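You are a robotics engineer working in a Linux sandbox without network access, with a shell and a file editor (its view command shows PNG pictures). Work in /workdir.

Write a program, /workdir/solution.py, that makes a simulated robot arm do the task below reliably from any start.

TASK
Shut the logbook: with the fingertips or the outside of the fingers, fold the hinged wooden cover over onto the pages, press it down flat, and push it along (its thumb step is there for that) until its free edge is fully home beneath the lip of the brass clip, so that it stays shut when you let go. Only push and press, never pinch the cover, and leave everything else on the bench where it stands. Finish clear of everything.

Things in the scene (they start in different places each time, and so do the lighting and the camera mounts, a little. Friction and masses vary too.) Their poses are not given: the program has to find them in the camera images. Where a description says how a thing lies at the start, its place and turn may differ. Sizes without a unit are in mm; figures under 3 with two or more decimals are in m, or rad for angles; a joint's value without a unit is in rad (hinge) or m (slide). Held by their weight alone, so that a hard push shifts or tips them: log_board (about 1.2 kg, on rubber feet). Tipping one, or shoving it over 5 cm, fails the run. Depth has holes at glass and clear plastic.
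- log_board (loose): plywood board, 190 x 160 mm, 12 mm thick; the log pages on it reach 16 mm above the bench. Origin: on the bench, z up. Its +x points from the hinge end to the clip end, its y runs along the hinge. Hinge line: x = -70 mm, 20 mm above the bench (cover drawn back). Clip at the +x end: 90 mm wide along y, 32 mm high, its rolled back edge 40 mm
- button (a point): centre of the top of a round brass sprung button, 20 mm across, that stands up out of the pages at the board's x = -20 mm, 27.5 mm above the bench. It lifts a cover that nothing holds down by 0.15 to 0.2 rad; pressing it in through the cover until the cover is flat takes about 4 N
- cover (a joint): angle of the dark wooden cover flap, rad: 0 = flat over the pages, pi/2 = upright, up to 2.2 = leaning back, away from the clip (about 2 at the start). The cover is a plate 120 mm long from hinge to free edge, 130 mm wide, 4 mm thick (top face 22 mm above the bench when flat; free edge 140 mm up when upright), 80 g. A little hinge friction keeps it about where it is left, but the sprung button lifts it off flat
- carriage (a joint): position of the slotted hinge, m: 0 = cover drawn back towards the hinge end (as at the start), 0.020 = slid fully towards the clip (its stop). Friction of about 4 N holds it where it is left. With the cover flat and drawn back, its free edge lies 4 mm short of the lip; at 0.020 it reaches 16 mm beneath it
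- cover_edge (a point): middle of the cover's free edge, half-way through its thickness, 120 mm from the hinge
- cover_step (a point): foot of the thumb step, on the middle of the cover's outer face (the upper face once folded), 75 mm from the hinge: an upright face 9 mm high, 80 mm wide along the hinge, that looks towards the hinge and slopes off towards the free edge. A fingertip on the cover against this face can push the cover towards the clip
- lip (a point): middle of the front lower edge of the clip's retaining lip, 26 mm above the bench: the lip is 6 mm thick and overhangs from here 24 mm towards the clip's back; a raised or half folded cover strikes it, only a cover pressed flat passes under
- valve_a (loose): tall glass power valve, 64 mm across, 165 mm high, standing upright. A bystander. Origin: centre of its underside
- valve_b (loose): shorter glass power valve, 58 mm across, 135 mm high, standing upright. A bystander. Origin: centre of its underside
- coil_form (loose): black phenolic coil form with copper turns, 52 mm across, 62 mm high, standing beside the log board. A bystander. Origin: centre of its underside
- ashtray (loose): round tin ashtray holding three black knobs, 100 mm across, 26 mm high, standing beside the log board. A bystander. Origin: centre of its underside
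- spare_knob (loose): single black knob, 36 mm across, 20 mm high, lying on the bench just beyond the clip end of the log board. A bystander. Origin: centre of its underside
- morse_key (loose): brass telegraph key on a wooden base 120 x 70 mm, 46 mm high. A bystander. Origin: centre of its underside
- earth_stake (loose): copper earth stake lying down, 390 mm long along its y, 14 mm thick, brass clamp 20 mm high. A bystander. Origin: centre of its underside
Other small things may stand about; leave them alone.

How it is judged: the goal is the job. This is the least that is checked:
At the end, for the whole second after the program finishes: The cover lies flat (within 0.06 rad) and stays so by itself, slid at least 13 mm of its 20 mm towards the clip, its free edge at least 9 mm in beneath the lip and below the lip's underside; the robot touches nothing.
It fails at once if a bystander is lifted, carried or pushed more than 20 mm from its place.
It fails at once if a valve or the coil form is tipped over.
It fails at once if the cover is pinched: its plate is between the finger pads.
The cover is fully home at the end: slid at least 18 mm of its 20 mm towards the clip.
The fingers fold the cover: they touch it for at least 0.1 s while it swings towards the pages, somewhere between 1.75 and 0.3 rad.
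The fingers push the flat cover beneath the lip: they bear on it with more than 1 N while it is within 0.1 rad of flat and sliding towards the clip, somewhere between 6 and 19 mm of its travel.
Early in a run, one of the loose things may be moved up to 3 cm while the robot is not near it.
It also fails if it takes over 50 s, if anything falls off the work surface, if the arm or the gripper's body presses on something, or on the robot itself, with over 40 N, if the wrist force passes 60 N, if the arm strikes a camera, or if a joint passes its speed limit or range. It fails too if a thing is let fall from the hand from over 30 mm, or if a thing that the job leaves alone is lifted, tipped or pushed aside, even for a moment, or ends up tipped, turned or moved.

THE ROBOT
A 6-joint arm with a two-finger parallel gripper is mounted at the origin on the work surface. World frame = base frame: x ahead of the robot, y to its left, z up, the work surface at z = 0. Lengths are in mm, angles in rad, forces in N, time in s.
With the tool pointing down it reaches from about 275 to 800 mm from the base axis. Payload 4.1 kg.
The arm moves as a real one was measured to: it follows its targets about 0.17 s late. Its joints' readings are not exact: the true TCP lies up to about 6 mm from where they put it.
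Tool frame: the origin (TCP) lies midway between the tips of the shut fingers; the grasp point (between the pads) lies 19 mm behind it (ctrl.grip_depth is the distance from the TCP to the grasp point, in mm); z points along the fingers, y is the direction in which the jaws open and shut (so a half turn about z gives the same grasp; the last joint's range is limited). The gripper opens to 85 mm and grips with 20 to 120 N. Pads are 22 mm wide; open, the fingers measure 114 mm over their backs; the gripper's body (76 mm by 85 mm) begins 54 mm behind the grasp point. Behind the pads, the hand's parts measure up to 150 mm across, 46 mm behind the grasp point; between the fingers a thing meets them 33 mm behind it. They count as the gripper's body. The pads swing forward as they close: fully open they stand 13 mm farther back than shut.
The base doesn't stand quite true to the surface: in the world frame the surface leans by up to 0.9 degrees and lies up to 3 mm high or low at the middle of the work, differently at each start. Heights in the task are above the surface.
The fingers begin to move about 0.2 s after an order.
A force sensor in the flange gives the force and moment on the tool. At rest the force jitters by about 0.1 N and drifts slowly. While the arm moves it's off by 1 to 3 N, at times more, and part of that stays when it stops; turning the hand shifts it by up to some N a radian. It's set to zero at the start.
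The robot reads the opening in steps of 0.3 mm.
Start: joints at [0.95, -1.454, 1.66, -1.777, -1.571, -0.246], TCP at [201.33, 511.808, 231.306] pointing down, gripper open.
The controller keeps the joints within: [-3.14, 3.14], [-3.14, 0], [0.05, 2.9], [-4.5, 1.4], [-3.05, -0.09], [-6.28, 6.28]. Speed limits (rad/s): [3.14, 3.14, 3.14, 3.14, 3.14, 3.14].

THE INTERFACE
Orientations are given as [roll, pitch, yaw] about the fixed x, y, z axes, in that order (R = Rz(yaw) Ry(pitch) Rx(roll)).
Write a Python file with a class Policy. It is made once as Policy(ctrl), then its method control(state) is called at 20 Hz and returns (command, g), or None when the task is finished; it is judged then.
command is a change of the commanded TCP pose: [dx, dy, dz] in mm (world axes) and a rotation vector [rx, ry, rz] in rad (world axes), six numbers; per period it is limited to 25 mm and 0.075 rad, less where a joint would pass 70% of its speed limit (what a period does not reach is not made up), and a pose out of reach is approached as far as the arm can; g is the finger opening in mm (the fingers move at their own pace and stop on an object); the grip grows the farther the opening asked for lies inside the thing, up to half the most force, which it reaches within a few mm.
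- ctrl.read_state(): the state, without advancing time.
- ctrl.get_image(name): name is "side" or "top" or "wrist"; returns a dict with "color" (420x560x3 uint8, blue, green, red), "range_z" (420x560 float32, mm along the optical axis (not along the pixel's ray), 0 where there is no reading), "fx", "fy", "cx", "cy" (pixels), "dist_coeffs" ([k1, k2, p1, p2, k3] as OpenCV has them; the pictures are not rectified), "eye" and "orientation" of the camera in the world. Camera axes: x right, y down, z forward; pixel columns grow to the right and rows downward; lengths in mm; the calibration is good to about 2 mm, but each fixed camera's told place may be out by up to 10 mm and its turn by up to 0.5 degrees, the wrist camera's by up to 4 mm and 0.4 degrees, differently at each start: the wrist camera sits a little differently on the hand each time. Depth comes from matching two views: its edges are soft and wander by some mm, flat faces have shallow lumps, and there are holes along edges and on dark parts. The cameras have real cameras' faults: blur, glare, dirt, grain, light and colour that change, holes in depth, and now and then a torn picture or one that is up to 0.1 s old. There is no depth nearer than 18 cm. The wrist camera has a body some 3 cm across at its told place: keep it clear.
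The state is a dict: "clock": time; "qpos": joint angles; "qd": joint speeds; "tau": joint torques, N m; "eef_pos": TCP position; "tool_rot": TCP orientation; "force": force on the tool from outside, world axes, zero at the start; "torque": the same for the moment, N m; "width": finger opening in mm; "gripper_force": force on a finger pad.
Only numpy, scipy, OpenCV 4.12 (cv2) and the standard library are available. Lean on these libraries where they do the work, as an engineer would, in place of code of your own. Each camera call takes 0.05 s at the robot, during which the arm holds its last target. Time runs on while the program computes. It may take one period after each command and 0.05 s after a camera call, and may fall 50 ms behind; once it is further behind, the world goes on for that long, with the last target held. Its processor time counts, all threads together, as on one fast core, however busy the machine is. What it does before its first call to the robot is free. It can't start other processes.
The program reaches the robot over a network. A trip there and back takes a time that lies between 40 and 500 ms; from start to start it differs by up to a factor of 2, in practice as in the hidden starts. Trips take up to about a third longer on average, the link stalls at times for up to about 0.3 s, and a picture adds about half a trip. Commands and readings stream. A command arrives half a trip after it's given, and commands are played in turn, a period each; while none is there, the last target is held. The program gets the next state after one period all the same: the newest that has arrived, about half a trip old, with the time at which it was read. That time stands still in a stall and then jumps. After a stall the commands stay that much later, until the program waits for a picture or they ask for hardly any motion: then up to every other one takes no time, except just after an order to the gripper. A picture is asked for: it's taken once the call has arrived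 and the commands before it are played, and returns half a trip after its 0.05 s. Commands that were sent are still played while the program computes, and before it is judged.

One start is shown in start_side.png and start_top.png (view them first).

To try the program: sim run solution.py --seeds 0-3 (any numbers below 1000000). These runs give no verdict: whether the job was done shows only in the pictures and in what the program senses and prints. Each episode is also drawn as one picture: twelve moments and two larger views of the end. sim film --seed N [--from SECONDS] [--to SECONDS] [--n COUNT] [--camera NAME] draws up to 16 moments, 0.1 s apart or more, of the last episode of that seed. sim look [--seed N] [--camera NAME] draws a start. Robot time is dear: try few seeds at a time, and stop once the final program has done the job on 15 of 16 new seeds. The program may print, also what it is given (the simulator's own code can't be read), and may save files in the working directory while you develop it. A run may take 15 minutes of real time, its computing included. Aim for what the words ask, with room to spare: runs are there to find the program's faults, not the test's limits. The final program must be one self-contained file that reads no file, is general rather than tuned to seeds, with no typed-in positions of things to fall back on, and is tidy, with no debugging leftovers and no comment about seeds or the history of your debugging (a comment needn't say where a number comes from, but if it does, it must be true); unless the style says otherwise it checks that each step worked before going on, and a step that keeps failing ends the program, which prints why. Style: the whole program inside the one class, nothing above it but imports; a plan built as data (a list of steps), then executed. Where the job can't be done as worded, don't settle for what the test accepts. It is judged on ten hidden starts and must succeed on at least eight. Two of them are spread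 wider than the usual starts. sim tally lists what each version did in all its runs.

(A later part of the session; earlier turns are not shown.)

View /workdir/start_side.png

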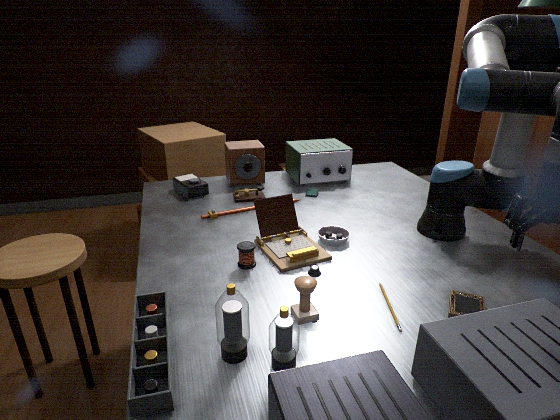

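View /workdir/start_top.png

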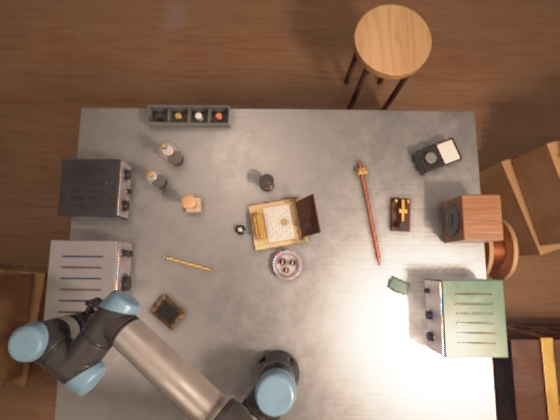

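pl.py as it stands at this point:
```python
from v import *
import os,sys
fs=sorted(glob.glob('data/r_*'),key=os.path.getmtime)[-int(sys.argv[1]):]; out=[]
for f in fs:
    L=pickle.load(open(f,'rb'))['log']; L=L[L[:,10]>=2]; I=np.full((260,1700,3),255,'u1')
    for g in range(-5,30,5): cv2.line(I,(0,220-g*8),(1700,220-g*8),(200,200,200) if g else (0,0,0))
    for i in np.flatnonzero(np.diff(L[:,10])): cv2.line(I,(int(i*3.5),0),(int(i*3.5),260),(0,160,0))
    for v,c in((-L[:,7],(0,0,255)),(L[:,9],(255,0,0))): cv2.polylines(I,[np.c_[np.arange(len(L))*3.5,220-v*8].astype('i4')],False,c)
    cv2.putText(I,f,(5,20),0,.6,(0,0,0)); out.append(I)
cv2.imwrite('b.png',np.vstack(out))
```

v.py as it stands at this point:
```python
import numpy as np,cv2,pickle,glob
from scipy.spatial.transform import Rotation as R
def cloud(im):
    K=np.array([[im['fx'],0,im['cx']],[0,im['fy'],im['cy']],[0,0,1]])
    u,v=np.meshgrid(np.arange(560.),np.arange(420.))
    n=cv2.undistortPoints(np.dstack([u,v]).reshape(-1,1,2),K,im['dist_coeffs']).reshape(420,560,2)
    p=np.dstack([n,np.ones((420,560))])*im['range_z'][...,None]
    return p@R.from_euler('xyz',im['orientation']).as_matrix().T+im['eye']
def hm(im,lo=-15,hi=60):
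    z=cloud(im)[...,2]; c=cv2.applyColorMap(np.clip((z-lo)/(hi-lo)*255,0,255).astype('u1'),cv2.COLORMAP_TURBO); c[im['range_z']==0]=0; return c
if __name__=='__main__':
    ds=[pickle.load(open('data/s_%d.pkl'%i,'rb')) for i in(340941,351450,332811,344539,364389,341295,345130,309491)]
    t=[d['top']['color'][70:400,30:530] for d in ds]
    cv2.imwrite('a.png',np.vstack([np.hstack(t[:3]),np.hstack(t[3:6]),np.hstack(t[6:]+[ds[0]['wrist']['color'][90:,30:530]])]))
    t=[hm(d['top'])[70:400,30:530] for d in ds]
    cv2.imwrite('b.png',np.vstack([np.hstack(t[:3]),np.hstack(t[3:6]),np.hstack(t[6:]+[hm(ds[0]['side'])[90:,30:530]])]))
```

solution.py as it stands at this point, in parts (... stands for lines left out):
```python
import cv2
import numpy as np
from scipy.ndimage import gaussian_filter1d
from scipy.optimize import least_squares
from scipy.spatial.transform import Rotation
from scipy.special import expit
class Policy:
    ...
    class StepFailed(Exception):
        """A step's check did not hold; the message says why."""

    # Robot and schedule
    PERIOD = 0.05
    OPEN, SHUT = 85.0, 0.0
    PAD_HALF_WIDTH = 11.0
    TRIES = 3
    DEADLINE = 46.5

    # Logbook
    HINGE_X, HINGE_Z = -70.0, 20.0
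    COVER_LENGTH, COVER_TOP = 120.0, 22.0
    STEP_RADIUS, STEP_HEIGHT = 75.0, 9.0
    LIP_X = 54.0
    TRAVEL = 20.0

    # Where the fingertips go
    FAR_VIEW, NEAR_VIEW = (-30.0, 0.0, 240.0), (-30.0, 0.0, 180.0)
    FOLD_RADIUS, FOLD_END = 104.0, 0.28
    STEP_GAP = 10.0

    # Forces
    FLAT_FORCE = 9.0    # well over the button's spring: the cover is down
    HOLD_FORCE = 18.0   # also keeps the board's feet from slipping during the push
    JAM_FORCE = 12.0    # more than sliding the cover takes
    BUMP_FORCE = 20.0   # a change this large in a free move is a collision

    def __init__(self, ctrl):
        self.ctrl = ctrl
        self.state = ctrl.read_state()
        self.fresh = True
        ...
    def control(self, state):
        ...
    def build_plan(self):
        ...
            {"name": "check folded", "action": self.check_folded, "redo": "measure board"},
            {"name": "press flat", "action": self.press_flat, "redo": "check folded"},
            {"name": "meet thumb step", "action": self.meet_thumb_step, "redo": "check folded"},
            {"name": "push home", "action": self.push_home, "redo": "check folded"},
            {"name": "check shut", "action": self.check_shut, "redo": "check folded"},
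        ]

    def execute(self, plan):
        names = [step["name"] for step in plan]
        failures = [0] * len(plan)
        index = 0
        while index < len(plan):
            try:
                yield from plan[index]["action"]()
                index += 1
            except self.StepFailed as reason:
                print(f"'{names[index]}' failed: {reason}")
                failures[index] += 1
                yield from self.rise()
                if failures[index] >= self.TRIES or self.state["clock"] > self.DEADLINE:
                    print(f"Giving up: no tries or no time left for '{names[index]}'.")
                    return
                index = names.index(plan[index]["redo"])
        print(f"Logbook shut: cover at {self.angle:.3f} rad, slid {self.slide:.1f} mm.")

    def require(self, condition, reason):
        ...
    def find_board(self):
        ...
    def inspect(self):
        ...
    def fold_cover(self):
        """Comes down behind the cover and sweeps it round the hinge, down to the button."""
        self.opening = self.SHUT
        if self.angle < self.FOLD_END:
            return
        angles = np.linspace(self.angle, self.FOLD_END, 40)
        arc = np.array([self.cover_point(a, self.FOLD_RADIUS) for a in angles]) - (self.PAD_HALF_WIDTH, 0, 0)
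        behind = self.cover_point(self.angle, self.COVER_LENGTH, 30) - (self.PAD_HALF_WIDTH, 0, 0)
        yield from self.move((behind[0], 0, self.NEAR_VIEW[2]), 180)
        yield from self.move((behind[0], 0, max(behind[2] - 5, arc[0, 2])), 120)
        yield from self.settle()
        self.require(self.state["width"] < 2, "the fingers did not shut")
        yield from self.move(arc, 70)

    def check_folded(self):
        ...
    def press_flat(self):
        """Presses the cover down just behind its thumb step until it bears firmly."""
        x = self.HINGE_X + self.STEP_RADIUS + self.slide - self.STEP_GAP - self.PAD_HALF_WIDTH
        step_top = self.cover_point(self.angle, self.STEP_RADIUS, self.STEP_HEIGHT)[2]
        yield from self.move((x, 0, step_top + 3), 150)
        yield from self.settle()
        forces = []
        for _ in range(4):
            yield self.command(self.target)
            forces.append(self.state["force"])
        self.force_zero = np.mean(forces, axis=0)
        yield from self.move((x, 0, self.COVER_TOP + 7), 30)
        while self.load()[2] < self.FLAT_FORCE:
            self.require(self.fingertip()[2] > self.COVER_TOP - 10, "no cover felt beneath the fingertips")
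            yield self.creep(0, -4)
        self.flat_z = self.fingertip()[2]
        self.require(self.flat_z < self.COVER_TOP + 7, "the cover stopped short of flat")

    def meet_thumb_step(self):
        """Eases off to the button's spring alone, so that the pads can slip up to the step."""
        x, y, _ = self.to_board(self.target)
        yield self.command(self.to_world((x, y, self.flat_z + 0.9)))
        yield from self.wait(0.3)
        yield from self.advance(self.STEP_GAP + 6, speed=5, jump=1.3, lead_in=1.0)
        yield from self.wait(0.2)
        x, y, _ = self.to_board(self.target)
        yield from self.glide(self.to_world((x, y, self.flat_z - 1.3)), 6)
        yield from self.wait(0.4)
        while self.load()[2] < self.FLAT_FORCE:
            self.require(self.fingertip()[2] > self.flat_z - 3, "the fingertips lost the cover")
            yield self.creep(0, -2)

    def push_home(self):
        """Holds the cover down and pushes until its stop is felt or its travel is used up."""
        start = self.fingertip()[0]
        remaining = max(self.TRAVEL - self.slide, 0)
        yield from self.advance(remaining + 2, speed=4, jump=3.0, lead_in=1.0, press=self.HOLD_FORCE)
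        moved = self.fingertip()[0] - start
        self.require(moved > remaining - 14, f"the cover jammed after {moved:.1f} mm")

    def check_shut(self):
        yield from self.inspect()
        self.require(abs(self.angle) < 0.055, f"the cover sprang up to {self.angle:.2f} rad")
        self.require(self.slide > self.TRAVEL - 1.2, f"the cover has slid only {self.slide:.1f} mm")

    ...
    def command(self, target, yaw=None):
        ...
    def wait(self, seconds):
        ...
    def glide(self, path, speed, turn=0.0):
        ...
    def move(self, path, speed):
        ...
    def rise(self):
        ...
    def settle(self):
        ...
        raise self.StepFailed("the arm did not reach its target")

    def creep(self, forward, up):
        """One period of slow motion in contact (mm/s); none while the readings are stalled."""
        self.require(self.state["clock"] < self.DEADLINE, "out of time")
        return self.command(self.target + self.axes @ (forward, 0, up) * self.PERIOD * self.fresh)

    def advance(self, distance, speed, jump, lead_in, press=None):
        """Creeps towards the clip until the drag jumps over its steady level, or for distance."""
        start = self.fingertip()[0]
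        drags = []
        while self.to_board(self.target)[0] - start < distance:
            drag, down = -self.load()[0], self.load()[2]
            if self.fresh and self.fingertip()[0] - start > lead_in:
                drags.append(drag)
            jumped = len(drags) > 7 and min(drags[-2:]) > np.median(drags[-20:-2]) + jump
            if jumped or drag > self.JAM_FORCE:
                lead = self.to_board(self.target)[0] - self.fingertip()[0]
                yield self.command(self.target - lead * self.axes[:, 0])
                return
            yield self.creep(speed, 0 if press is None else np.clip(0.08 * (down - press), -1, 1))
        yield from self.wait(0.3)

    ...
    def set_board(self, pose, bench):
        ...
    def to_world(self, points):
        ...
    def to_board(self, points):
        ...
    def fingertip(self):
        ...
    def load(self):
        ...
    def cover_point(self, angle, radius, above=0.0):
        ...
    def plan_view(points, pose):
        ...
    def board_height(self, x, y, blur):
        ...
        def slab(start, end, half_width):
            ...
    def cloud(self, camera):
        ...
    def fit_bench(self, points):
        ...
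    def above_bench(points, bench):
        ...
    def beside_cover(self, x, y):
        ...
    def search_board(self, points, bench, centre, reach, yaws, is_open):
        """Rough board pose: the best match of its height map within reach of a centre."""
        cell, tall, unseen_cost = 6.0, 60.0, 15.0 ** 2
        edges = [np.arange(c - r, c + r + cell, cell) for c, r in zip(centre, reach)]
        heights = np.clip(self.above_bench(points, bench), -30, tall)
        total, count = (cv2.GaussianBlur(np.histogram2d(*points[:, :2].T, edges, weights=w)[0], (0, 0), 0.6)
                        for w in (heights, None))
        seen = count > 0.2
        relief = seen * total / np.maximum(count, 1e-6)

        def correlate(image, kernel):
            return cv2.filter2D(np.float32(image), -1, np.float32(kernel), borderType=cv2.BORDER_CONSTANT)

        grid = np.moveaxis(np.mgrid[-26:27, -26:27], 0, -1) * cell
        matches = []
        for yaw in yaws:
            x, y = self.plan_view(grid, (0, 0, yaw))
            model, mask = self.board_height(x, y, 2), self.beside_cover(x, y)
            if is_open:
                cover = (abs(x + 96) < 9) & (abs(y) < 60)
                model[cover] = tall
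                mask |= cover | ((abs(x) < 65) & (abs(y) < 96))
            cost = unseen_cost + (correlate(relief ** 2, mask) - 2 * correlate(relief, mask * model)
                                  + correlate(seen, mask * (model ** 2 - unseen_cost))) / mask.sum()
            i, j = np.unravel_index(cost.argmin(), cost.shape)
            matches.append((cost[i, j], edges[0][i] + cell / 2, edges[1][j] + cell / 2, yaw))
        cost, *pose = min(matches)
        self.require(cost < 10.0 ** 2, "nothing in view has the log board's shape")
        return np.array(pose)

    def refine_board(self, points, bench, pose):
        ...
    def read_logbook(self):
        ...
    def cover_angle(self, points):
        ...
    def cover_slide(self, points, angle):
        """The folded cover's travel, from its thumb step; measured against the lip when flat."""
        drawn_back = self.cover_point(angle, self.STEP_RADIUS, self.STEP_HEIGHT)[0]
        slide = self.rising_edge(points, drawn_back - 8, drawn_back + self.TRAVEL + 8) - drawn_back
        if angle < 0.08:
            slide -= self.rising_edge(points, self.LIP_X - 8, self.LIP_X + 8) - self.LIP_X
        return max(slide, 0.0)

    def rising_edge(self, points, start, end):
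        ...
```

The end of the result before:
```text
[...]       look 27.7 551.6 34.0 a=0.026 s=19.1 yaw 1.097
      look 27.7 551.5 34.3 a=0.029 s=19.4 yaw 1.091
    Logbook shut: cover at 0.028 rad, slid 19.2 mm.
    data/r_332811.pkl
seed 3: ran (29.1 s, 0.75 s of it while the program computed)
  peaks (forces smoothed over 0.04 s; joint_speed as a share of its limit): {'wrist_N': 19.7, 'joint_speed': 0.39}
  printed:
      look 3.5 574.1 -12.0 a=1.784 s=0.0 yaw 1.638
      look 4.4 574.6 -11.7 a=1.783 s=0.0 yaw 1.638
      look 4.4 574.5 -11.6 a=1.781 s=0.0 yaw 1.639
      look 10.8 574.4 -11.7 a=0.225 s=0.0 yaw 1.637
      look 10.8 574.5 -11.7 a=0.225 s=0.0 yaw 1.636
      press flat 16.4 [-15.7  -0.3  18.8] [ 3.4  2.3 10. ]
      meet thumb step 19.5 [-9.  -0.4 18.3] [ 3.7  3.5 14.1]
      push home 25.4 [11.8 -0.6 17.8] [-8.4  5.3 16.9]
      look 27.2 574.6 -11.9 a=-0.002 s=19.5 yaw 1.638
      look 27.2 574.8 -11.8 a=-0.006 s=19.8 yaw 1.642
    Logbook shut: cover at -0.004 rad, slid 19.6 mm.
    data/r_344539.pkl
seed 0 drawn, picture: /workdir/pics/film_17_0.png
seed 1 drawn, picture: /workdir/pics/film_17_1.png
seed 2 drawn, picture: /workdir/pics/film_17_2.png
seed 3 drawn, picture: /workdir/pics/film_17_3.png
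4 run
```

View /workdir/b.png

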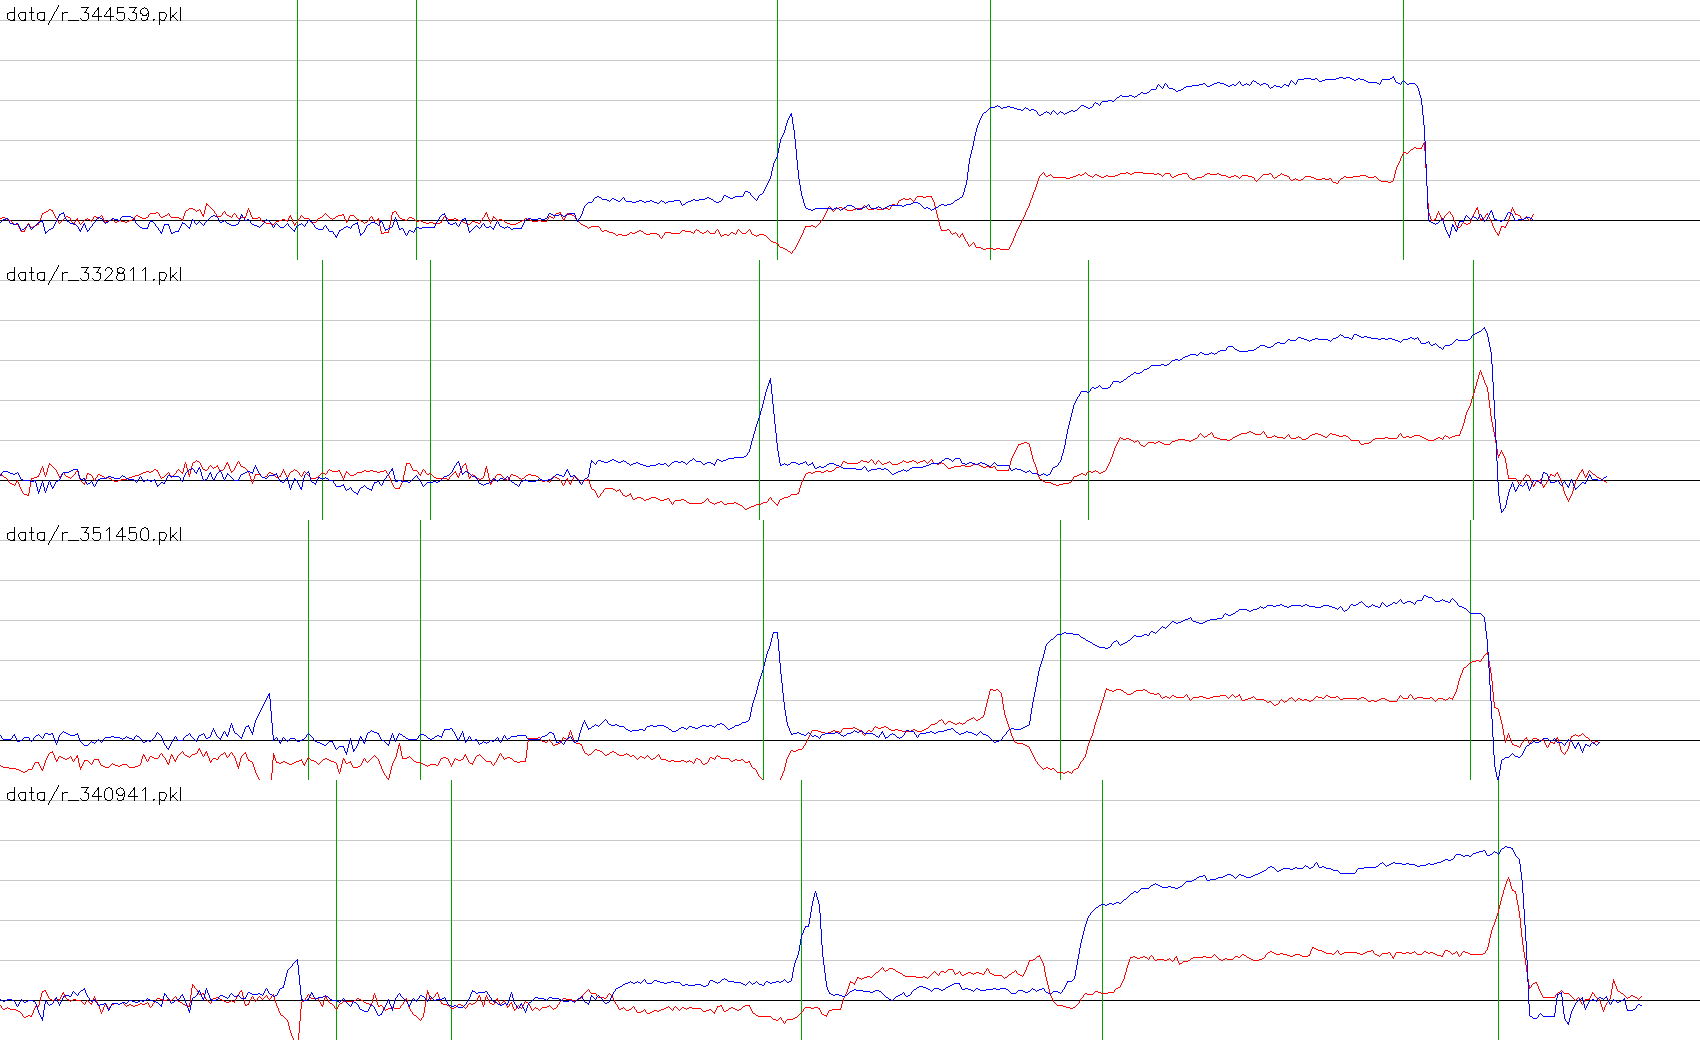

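```bash
cd /workdir; python3 - <<'E'
s=open('solution.py').read()
def r(a,b):
    global s
    assert s.count(a)==1,a
    s=s.replace(a,b)
r("104.0, 0.28\n    STEP_GAP = 10.0","104.0, 0.33\n    STEP_GAP = 9.0")
r("DEADLINE = 46.5","DEADLINE = 46.0")
r("    HOLD_FORCE = 18.0 ","    HOLD_FORCE = 20.0 ")
r("    JAM_FORCE =","    SLIDE_FORCE = 3.5   # less than sliding the cover takes\n    JAM_FORCE =")
a=s.index("        return [\n            {\"name\""); b=s.index("    def execute")
s=s[:a]+'''        return [
            dict(name="find board", action=self.find_board, fingers=self.OPEN, redo="find board"),
            dict(name="measure board", action=self.inspect, fingers=self.OPEN, redo="measure board"),
            dict(name="fold cover", action=self.fold_cover, fingers=self.SHUT, redo="measure board"),
            dict(name="check folded", action=self.check_folded, fingers=self.SHUT, redo="measure board"),
            dict(name="press flat", action=self.press_flat, fingers=self.SHUT, redo="check folded"),
            dict(name="meet thumb step", action=self.meet_thumb_step, fingers=self.SHUT, redo="check folded"),
            dict(name="push home", action=self.push_home, fingers=self.SHUT, redo="check folded"),
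            dict(name="check shut", action=self.check_shut, fingers=self.SHUT, redo="check folded"),
        ]

'''+s[b:]
r("            try:\n                yield from plan","            self.opening = plan[index][\"fingers\"]\n            try:\n                yield from plan")
r("        self.opening = self.SHUT\n","")
r('''self.STEP_HEIGHT)[2]
        yield from self.move((x, 0, step_top + 3), 150)''','''self.STEP_HEIGHT)
        clear_x = step_top[0] + self.slide - self.STEP_GAP / 2 - self.PAD_HALF_WIDTH
        yield from self.move((min(x, clear_x), 0, step_top[2] + 3), 150)''')
r('''"""Eases off to the button's spring alone, so that the pads can slip up to the step."""''','''"""Eases off so that the pads can slip up to the thumb step, then bears down again."""''')
r("self.STEP_GAP + 6, speed=5, jump=1.3, lead_in=1.0","self.STEP_GAP + 8, speed=5, jump=1.2")
r("self.flat_z - 1.3","self.flat_z - 1.8")
r("jump=3.0, lead_in=1.0,","jump=3.0,")
r("jump, lead_in, press","jump, press")
r("start > lead_in","start > 1.0")
r('''"""Creeps towards the clip until the drag jumps over its steady level, or for distance."""''','''"""Creeps towards the clip until the drag jumps over its steady level, or for distance.

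        If press is given, the downward force is regulated to it on the way.
        """''')
r("if jumped or drag > self.JAM_FORCE:","if drag > (self.SLIDE_FORCE if jumped else self.JAM_FORCE):")
r("self.TRAVEL - 1.2","self.TRAVEL - 1.5")
open('solution.py','w').write(s)
E
cat solution.py tail.txt > dev.py
cat dev.py - > fault.py <<'E'
Dev=Policy
class Policy(Dev):
    n=0
    def search_board(s,*a,is_open):
        p=Dev.search_board(s,*a,is_open=is_open)
        return p+(22,-28,.12) if is_open else p
    def advance(s,d,speed,jump,press=None):
        if press:
            s.n+=1
            if s.n==1: d=11
        return Dev.advance(s,d,speed,jump,press)
E
sim run fault.py --seeds 4; sim run dev.py --seeds 5-9; python3 pl.py 6
```

View /workdir/b.png

```text
seed 4: ran (37.61 s, 0.88 s of it while the program computed)
  peaks (forces smoothed over 0.04 s; joint_speed as a share of its limit): {'wrist_N': 24.85, 'joint_speed': 0.29}
  printed:
      look 3.6 618.6 -3.5 a=1.963 s=0.0 yaw 1.090
      look 4.6 619.3 -3.4 a=1.965 s=0.0 yaw 1.090
      look 4.6 619.3 -3.6 a=1.968 s=0.0 yaw 1.091
      look 11.1 619.5 -3.4 a=0.224 s=0.0 yaw 1.091
      look 11.1 619.4 -3.3 a=0.222 s=0.0 yaw 1.090
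      press flat 15.2 [-14.7  -0.3  24.3] [1.3 1.8 9.3]
      meet thumb step 18.8 [-5.8 -0.5 23.6] [-1.   3.9 14.3]
      push home 21.9 [ 5.2 -0.7 23.2] [-5.1  6.3 19.4]
      look 23.6 619.2 -3.5 a=0.030 s=11.0 yaw 1.090
      look 23.6 619.1 -3.5 a=0.033 s=11.0 yaw 1.088
    'check shut' failed: the cover has slid only 11.0 mm
      look 24.2 619.6 -3.5 a=0.034 s=11.5 yaw 1.092
      look 24.2 619.5 -3.3 a=0.030 s=11.0 yaw 1.090
      press flat 27.9 [-3.6 -0.2 24.3] [-1.4  3.3 10.1]
      meet thumb step 31.5 [ 5.5 -0.5 23.6] [-2.   4.7 13.5]
      push home 34.1 [14.1 -0.7 23. ] [-12.1   6.5  19. ]
      look 35.9 619.7 -3.4 a=0.028 s=19.7 yaw 1.096
      look 35.9 619.6 -3.3 a=0.023 s=19.8 yaw 1.092
    Logbook shut: cover at 0.025 rad, slid 19.7 mm.
    data/r_364389.pkl
seed 4 drawn, picture: /workdir/pics/film_18_4.png
1 run
seed 5: ran (27.1 s, 0.76 s of it while the program computed)
  peaks (forces smoothed over 0.04 s; joint_speed as a share of its limit): {'wrist_N': 24.06, 'joint_speed': 0.28}
  printed:
      look 3.4 642.5 30.4 a=1.768 s=0.0 yaw 1.307
      look 4.3 642.9 30.6 a=1.767 s=0.0 yaw 1.310
      look 4.3 642.9 30.7 a=1.766 s=0.0 yaw 1.309
      look 10.2 642.9 30.7 a=0.225 s=0.0 yaw 1.309
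      look 10.2 643.0 30.7 a=0.229 s=0.0 yaw 1.311
      press flat 14.8 [-14.7  -0.3  22.5] [ 2.1  2.9 10.7]
      meet thumb step 18.1 [-7.6 -0.5 21.9] [ 1.2  3.7 13.9]
      push home 23.6 [12.4 -0.7 21.3] [-10.6   6.8  19.5]
      look 25.4 642.9 30.8 a=0.025 s=19.5 yaw 1.309
      look 25.4 642.9 30.8 a=0.024 s=19.5 yaw 1.308
    Logbook shut: cover at 0.024 rad, slid 19.5 mm.
    data/r_341295.pkl
seed 6: ran (30.82 s, 0.74 s of it while the program computed)
  peaks (forces smoothed over 0.04 s; joint_speed as a share of its limit): {'wrist_N': 24.87, 'joint_speed': 0.38}
  printed:
      look 3.3 495.9 54.6 a=2.098 s=0.0 yaw 1.415
      look 4.3 495.8 55.1 a=2.093 s=0.0 yaw 1.409
      look 4.3 495.8 55.0 a=2.093 s=0.0 yaw 1.412
      look 11.3 495.8 55.0 a=0.227 s=0.0 yaw 1.412
      look 11.3 495.7 54.8 a=0.228 s=0.0 yaw 1.411
      press flat 17.5 [-14.7  -0.2  17.3] [3.8 2.2 9.2]
      meet thumb step 21.6 [-4.1 -0.5 16.4] [ 0.8  4.7 17.4]
      push home 27.1 [16.  -0.7 16. ] [-12.7   6.6  20.2]
      look 28.9 496.0 55.3 a=0.021 s=19.8 yaw 1.413
      look 28.9 495.9 55.3 a=0.023 s=19.8 yaw 1.413
    Logbook shut: cover at 0.022 rad, slid 19.8 mm.
    data/r_345130.pkl
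seed 7: ran (28.29 s, 0.8 s of it while the program computed)
  peaks (forces smoothed over 0.04 s; joint_speed as a share of its limit): {'wrist_N': 24.91, 'joint_speed': 0.3}
  printed:
      look 2.7 497.9 184.4 a=1.855 s=0.0 yaw 1.254
      look 3.7 498.0 185.3 a=1.852 s=0.0 yaw 1.248
      look 3.7 498.0 185.3 a=1.853 s=0.0 yaw 1.247
      look 9.9 498.1 185.3 a=0.232 s=0.0 yaw 1.249
      look 9.9 498.0 185.0 a=0.229 s=0.0 yaw 1.250
      press flat 15.4 [-14.6  -0.3  19.4] [1.3 3.7 9.8]
      meet thumb step 19.3 [-3.7 -0.5 18.5] [-1.3  5.4 16. ]
      push home 24.6 [15.9 -0.6 18.1] [-9.9  7.  20.7]
      look 26.4 498.3 185.4 a=0.028 s=19.0 yaw 1.249
      look 26.4 498.3 185.2 a=0.028 s=19.9 yaw 1.250
    Logbook shut: cover at 0.028 rad, slid 19.4 mm.
    data/r_309491.pkl
seed 8: ran (30.2 s, 0.82 s of it while the program computed)
  peaks (forces smoothed over 0.04 s; joint_speed as a share of its limit): {'wrist_N': 22.72, 'joint_speed': 0.47}
  printed:
      look 3.1 524.7 166.7 a=2.056 s=0.0 yaw 1.862
      look 4.1 524.7 167.0 a=2.051 s=0.0 yaw 1.863
      look 4.1 524.9 167.1 a=2.050 s=0.0 yaw 1.866
      look 10.8 524.8 167.0 a=0.232 s=0.0 yaw 1.865
      look 10.8 525.0 166.9 a=0.234 s=0.0 yaw 1.865
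      press flat 16.6 [-14.7  -0.3  19.3] [ 3.8  3.2 10. ]
      meet thumb step 20.8 [-3.6 -0.5 18.5] [ 3.9  6.1 15.9]
      push home 26.5 [16.2 -0.7 18.1] [-9.5  6.6 19.7]
      look 28.3 524.7 167.1 a=0.027 s=19.3 yaw 1.861
      look 28.3 524.8 167.3 a=0.026 s=19.3 yaw 1.865
    Logbook shut: cover at 0.026 rad, slid 19.3 mm.
    data/r_344072.pkl
seed 9: ran (28.62 s, 0.72 s of it while the program computed)
  peaks (forces smoothed over 0.04 s; joint_speed as a share of its limit): {'wrist_N': 22.69, 'joint_speed': 0.47}
  printed:
      look 3.0 483.9 60.1 a=2.007 s=0.0 yaw 1.855
      look 4.0 484.1 60.0 a=2.000 s=0.0 yaw 1.851
      look 4.0 484.0 60.1 a=2.004 s=0.0 yaw 1.851
      look 10.7 484.5 60.1 a=0.226 s=0.0 yaw 1.859
      look 10.7 484.4 60.0 a=0.227 s=0.0 yaw 1.856
      press flat 15.5 [-14.8  -0.3  21.7] [ 4.6  2.9 11. ]
      meet thumb step 19.0 [-6.3 -0.5 20.7] [ 5.5  5.2 18.3]
      push home 24.8 [14.1 -0.7 20.4] [-11.7   5.6  18.1]
      look 26.7 483.7 62.2 a=0.027 s=19.4 yaw 1.855
      look 26.7 483.9 62.1 a=0.029 s=19.2 yaw 1.857
    Logbook shut: cover at 0.028 rad, slid 19.3 mm.
    data/r_367887.pkl
seed 5 drawn, picture: /workdir/pics/film_23_5.png
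seed 6 drawn, picture: /workdir/pics/film_23_6.png
seed 7 drawn, picture: /workdir/pics/film_23_7.png
seed 8 drawn, picture: /workdir/pics/film_23_8.png
seed 9 drawn, picture: /workdir/pics/film_23_9.png
5 run
```

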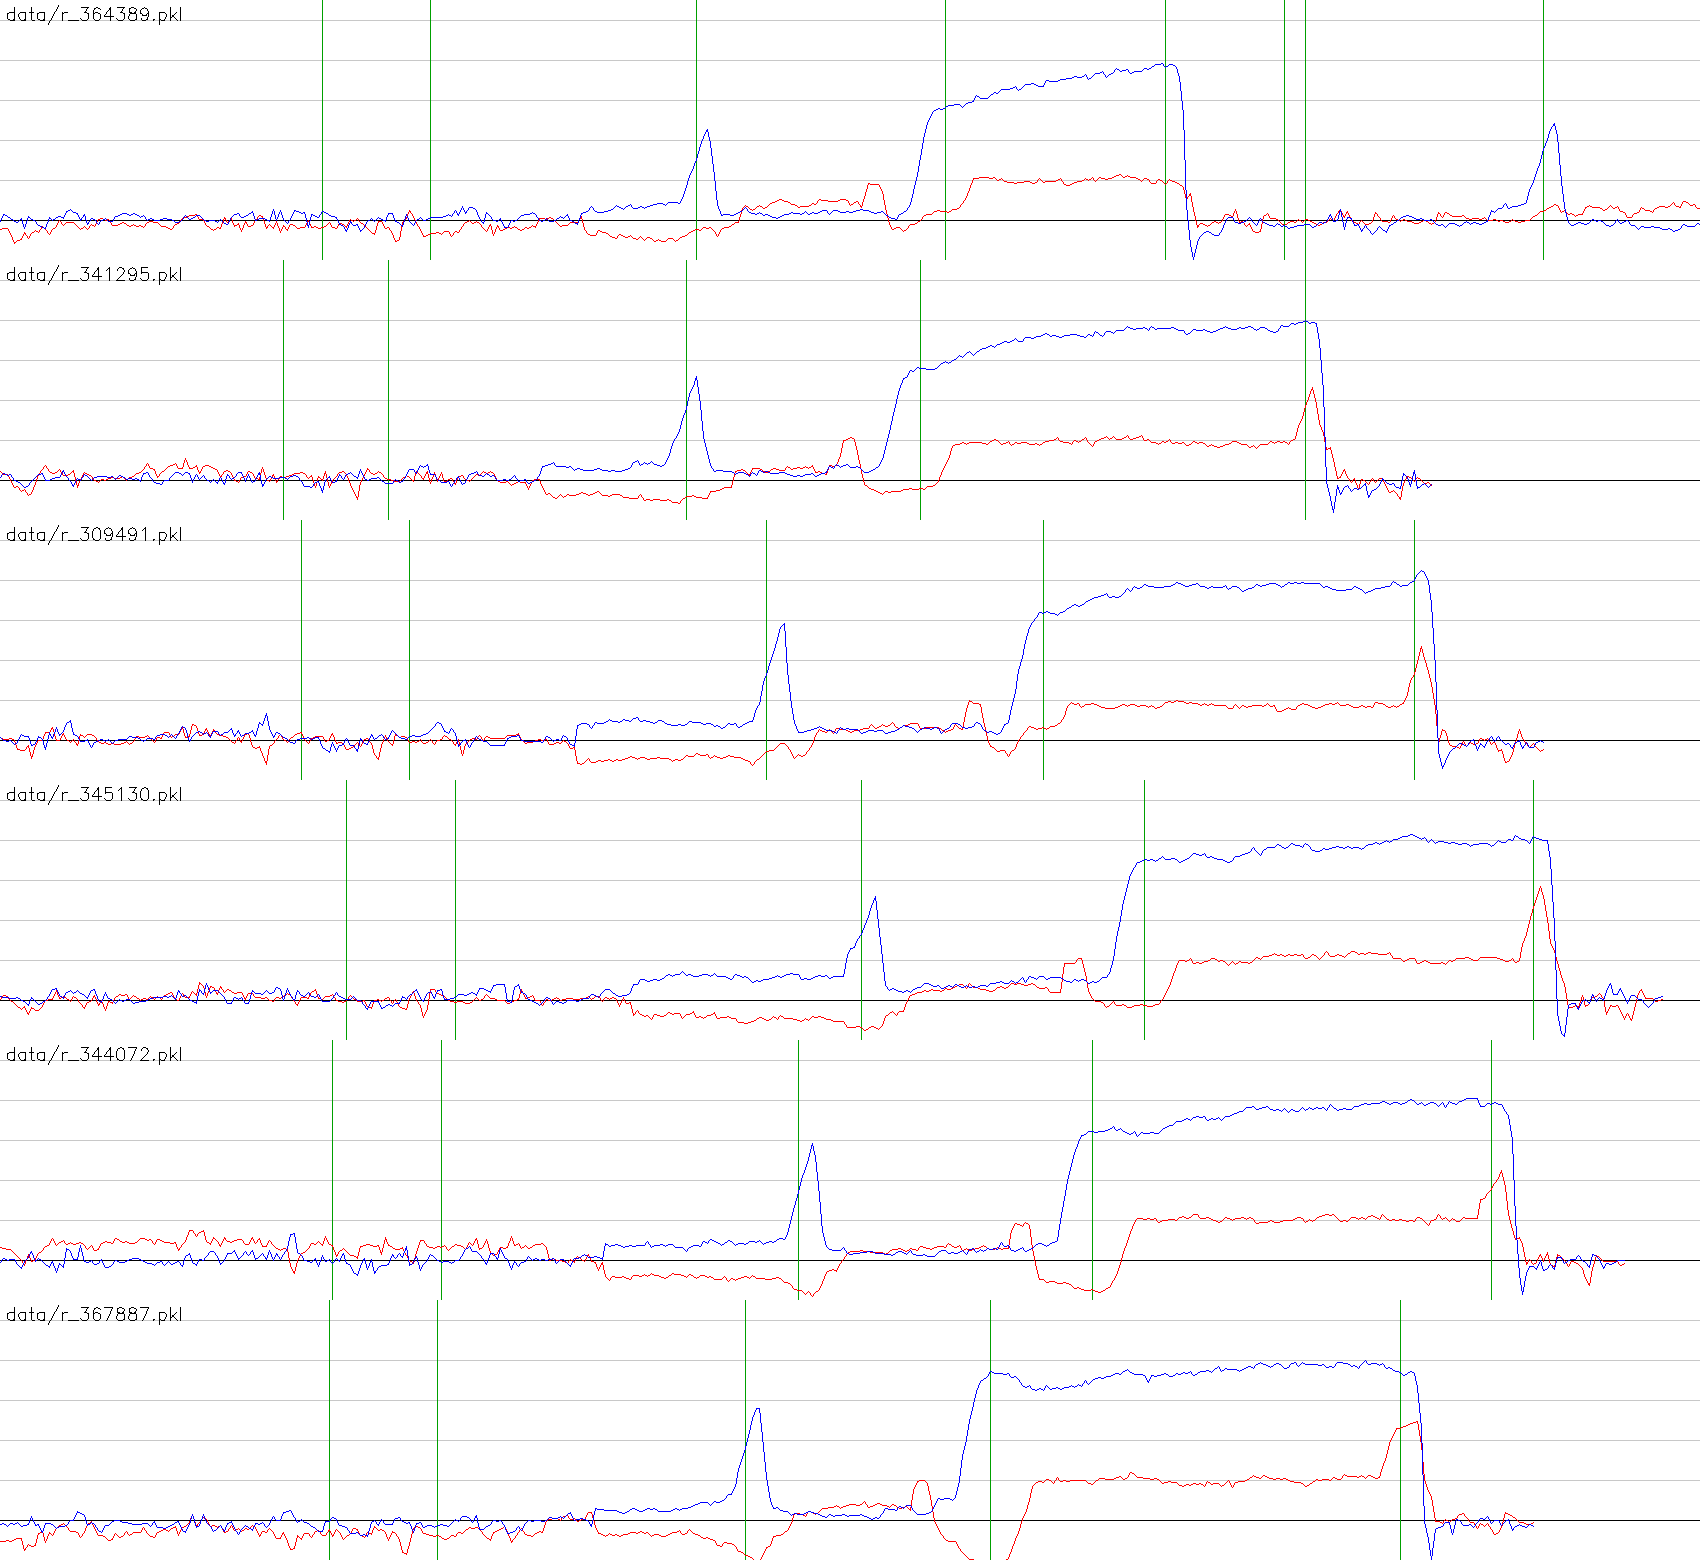

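```bash
cd /workdir; cat > m.py <<'E'
import glob,pickle,numpy as np
src=open('solution.py').read().replace("cost, *pose = min(matches)","cost, *pose = min(matches); self.M=np.array(matches)")
alt=src.replace("model[cover] = tall","cover[:] = False")
for f in sorted(glob.glob('data/r_*')):
    d=pickle.load(open(f,'rb')); o=''
    class C:
        def read_state(s): return dict(eef_pos=[0,0,0],tool_rot=[0,0,0],force=np.zeros(3))
        def get_image(s,n): return d['ims'][0][1]
    for s in(src,alt):
        g={};exec(s,g);p=g['Policy'](C()); next(p.find_board()); M=p.M; b=M[M[:,0].argmin()]
        k=(np.hypot(*(M[:,1:3]-b[1:3]).T)>60)|(abs(M[:,3]-b[3])>.7)
        o+=' | %.1f vs %.1f  err %s'%(b[0]**.5,M[k,0].min()**.5,(b[1:]-d['pose']).round(2))
    print(f,o)
E
python3 m.py
```

```text
data/r_309491.pkl  | 4.9 vs 11.9  err [0.71 7.76 0.01] | 3.2 vs 8.7  err [0.71 1.76 0.01]
data/r_332811.pkl  | 3.2 vs 10.8  err [7.45 2.71 0.06] | 3.3 vs 7.9  err [7.45 2.71 0.06]
data/r_340941.pkl  | 3.1 vs 12.5  err [1.06 1.8  0.02] | 3.1 vs 8.4  err [ 1.06  1.8  -0.08]
data/r_341295.pkl  | 5.2 vs 12.5  err [ 6.11  6.19 -0.05] | 3.2 vs 8.3  err [ 0.11  0.19 -0.05]
data/r_344072.pkl  | 3.4 vs 12.1  err [-1.79 -4.27  0.02] | 3.3 vs 8.1  err [-1.79 -4.27 -0.08]
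data/r_344539.pkl  | 4.1 vs 11.8  err [ 2.24 -5.25  0.03] | 3.4 vs 8.4  err [ 2.24 -5.25  0.03]
data/r_345130.pkl  | 3.4 vs 12.1  err [-2.85 -0.35  0.05] | 3.2 vs 8.5  err [-2.85 -0.35 -0.05]
data/r_351450.pkl  | 3.4 vs 11.1  err [-4.66 19.17  0.05] | 3.5 vs 7.7  err [-4.66 19.17  0.05]
data/r_364389.pkl  | 4.2 vs 11.9  err [-0.62  4.31 -0.05] | 4.2 vs 8.2  err [-6.62  4.31 -0.05]
data/r_367887.pkl  | 3.9 vs 11.7  err [9.12 4.94 0.03] | 3.9 vs 8.4  err [ 3.12  4.94 -0.08]
```

```bash
cd /workdir; python3 - <<'E'
s=open('solution.py').read()
def r(a,b):
    global s
    assert s.count(a)==1,a
    s=s.replace(a,b)
r('''                cover = (abs(x + 96) < 9) & (abs(y) < 60)
                model[cover] = tall
                mask |= cover | ((abs(x) < 65) & (abs(y) < 96))
''','''                mask |= (abs(x) < 60) & (abs(y) < 96)
''')
r("cell, tall, unseen_cost = 6.0, 60.0, 15.0 ** 2","cell, unseen_cost = 6.0, 15.0 ** 2")
r("-30, tall)","-30, 60)")
open('solution.py','w').write(s)
from v import *
t=[]
for f in sorted(glob.glob('data/r_*')):
    w=[im['color'] for n,im in pickle.load(open(f,'rb'))['ims'] if n=='wrist']
    a,b=[cv2.cvtColor(i,cv2.COLOR_BGR2GRAY)[:290] for i in(w[3],w[-1])]; t.append(np.dstack([a,a,b]))
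t+=[t[0]*0]*2
cv2.imwrite('a.png',np.vstack([np.hstack(t[i:i+3]) for i in(0,3,6,9)]))
E
python3 m.py | cut -d'|' -f2; sim run solution.py --seeds 100-107 | grep -v drawn
```

View /workdir/a.png

```text
 3.1 vs 8.7  err [0.71 1.76 0.01] 
 3.2 vs 7.8  err [7.45 2.71 0.06] 
 3.0 vs 8.4  err [ 1.06  1.8  -0.08] 
 3.2 vs 8.2  err [ 0.11  0.19 -0.05] 
 3.2 vs 8.1  err [-1.79 -4.27 -0.08] 
 3.2 vs 8.4  err [ 2.24 -5.25  0.03] 
 3.0 vs 8.5  err [-2.85 -0.35 -0.05] 
 3.4 vs 7.6  err [-4.66 19.17  0.05] 
 4.1 vs 8.1  err [-6.62  4.31 -0.05] 
 3.8 vs 8.3  err [9.12 4.94 0.03] 
seed 100: ran (29.1 s, 0.75 s of it while the program computed)
  peaks (forces smoothed over 0.04 s; joint_speed as a share of its limit): {'wrist_N': 26.81, 'joint_speed': 0.3}
  printed:
    Logbook shut: cover at 0.026 rad, slid 19.7 mm.
seed 101: ran (29.32 s, 0.73 s of it while the program computed)
  peaks (forces smoothed over 0.04 s; joint_speed as a share of its limit): {'wrist_N': 22.2, 'joint_speed': 0.35}
  printed:
    Logbook shut: cover at 0.027 rad, slid 20.6 mm.
seed 102: ran (28.04 s, 0.54 s of it while the program computed)
  peaks (forces smoothed over 0.04 s; joint_speed as a share of its limit): {'wrist_N': 23.55, 'joint_speed': 0.32}
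  printed:
    Logbook shut: cover at 0.024 rad, slid 19.3 mm.
seed 103: ran (30.24 s, 0.74 s of it while the program computed)
  peaks (forces smoothed over 0.04 s; joint_speed as a share of its limit): {'wrist_N': 21.48, 'joint_speed': 0.52}
  printed:
    Logbook shut: cover at 0.029 rad, slid 19.6 mm.
seed 104: ran (29.42 s, 0.56 s of it while the program computed)
  peaks (forces smoothed over 0.04 s; joint_speed as a share of its limit): {'wrist_N': 23.36, 'joint_speed': 0.28}
  printed:
    Logbook shut: cover at 0.025 rad, slid 19.8 mm.
seed 105: ran (27.06 s, 0.58 s of it while the program computed)
  peaks (forces smoothed over 0.04 s; joint_speed as a share of its limit): {'wrist_N': 24.8, 'joint_speed': 0.38}
  printed:
    Logbook shut: cover at 0.029 rad, slid 19.6 mm.
seed 106: ran (30.3 s, 0.66 s of it while the program computed)
  peaks (forces smoothed over 0.04 s; joint_speed as a share of its limit): {'wrist_N': 22.94, 'joint_speed': 0.39}
  printed:
    Logbook shut: cover at 0.028 rad, slid 19.9 mm.
seed 107: ran (28.07 s, 0.61 s of it while the program computed)
  peaks (forces smoothed over 0.04 s; joint_speed as a share of its limit): {'wrist_N': 20.95, 'joint_speed': 0.43}
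  printed:
    Logbook shut: cover at 0.024 rad, slid 19.7 mm.
8 run
```

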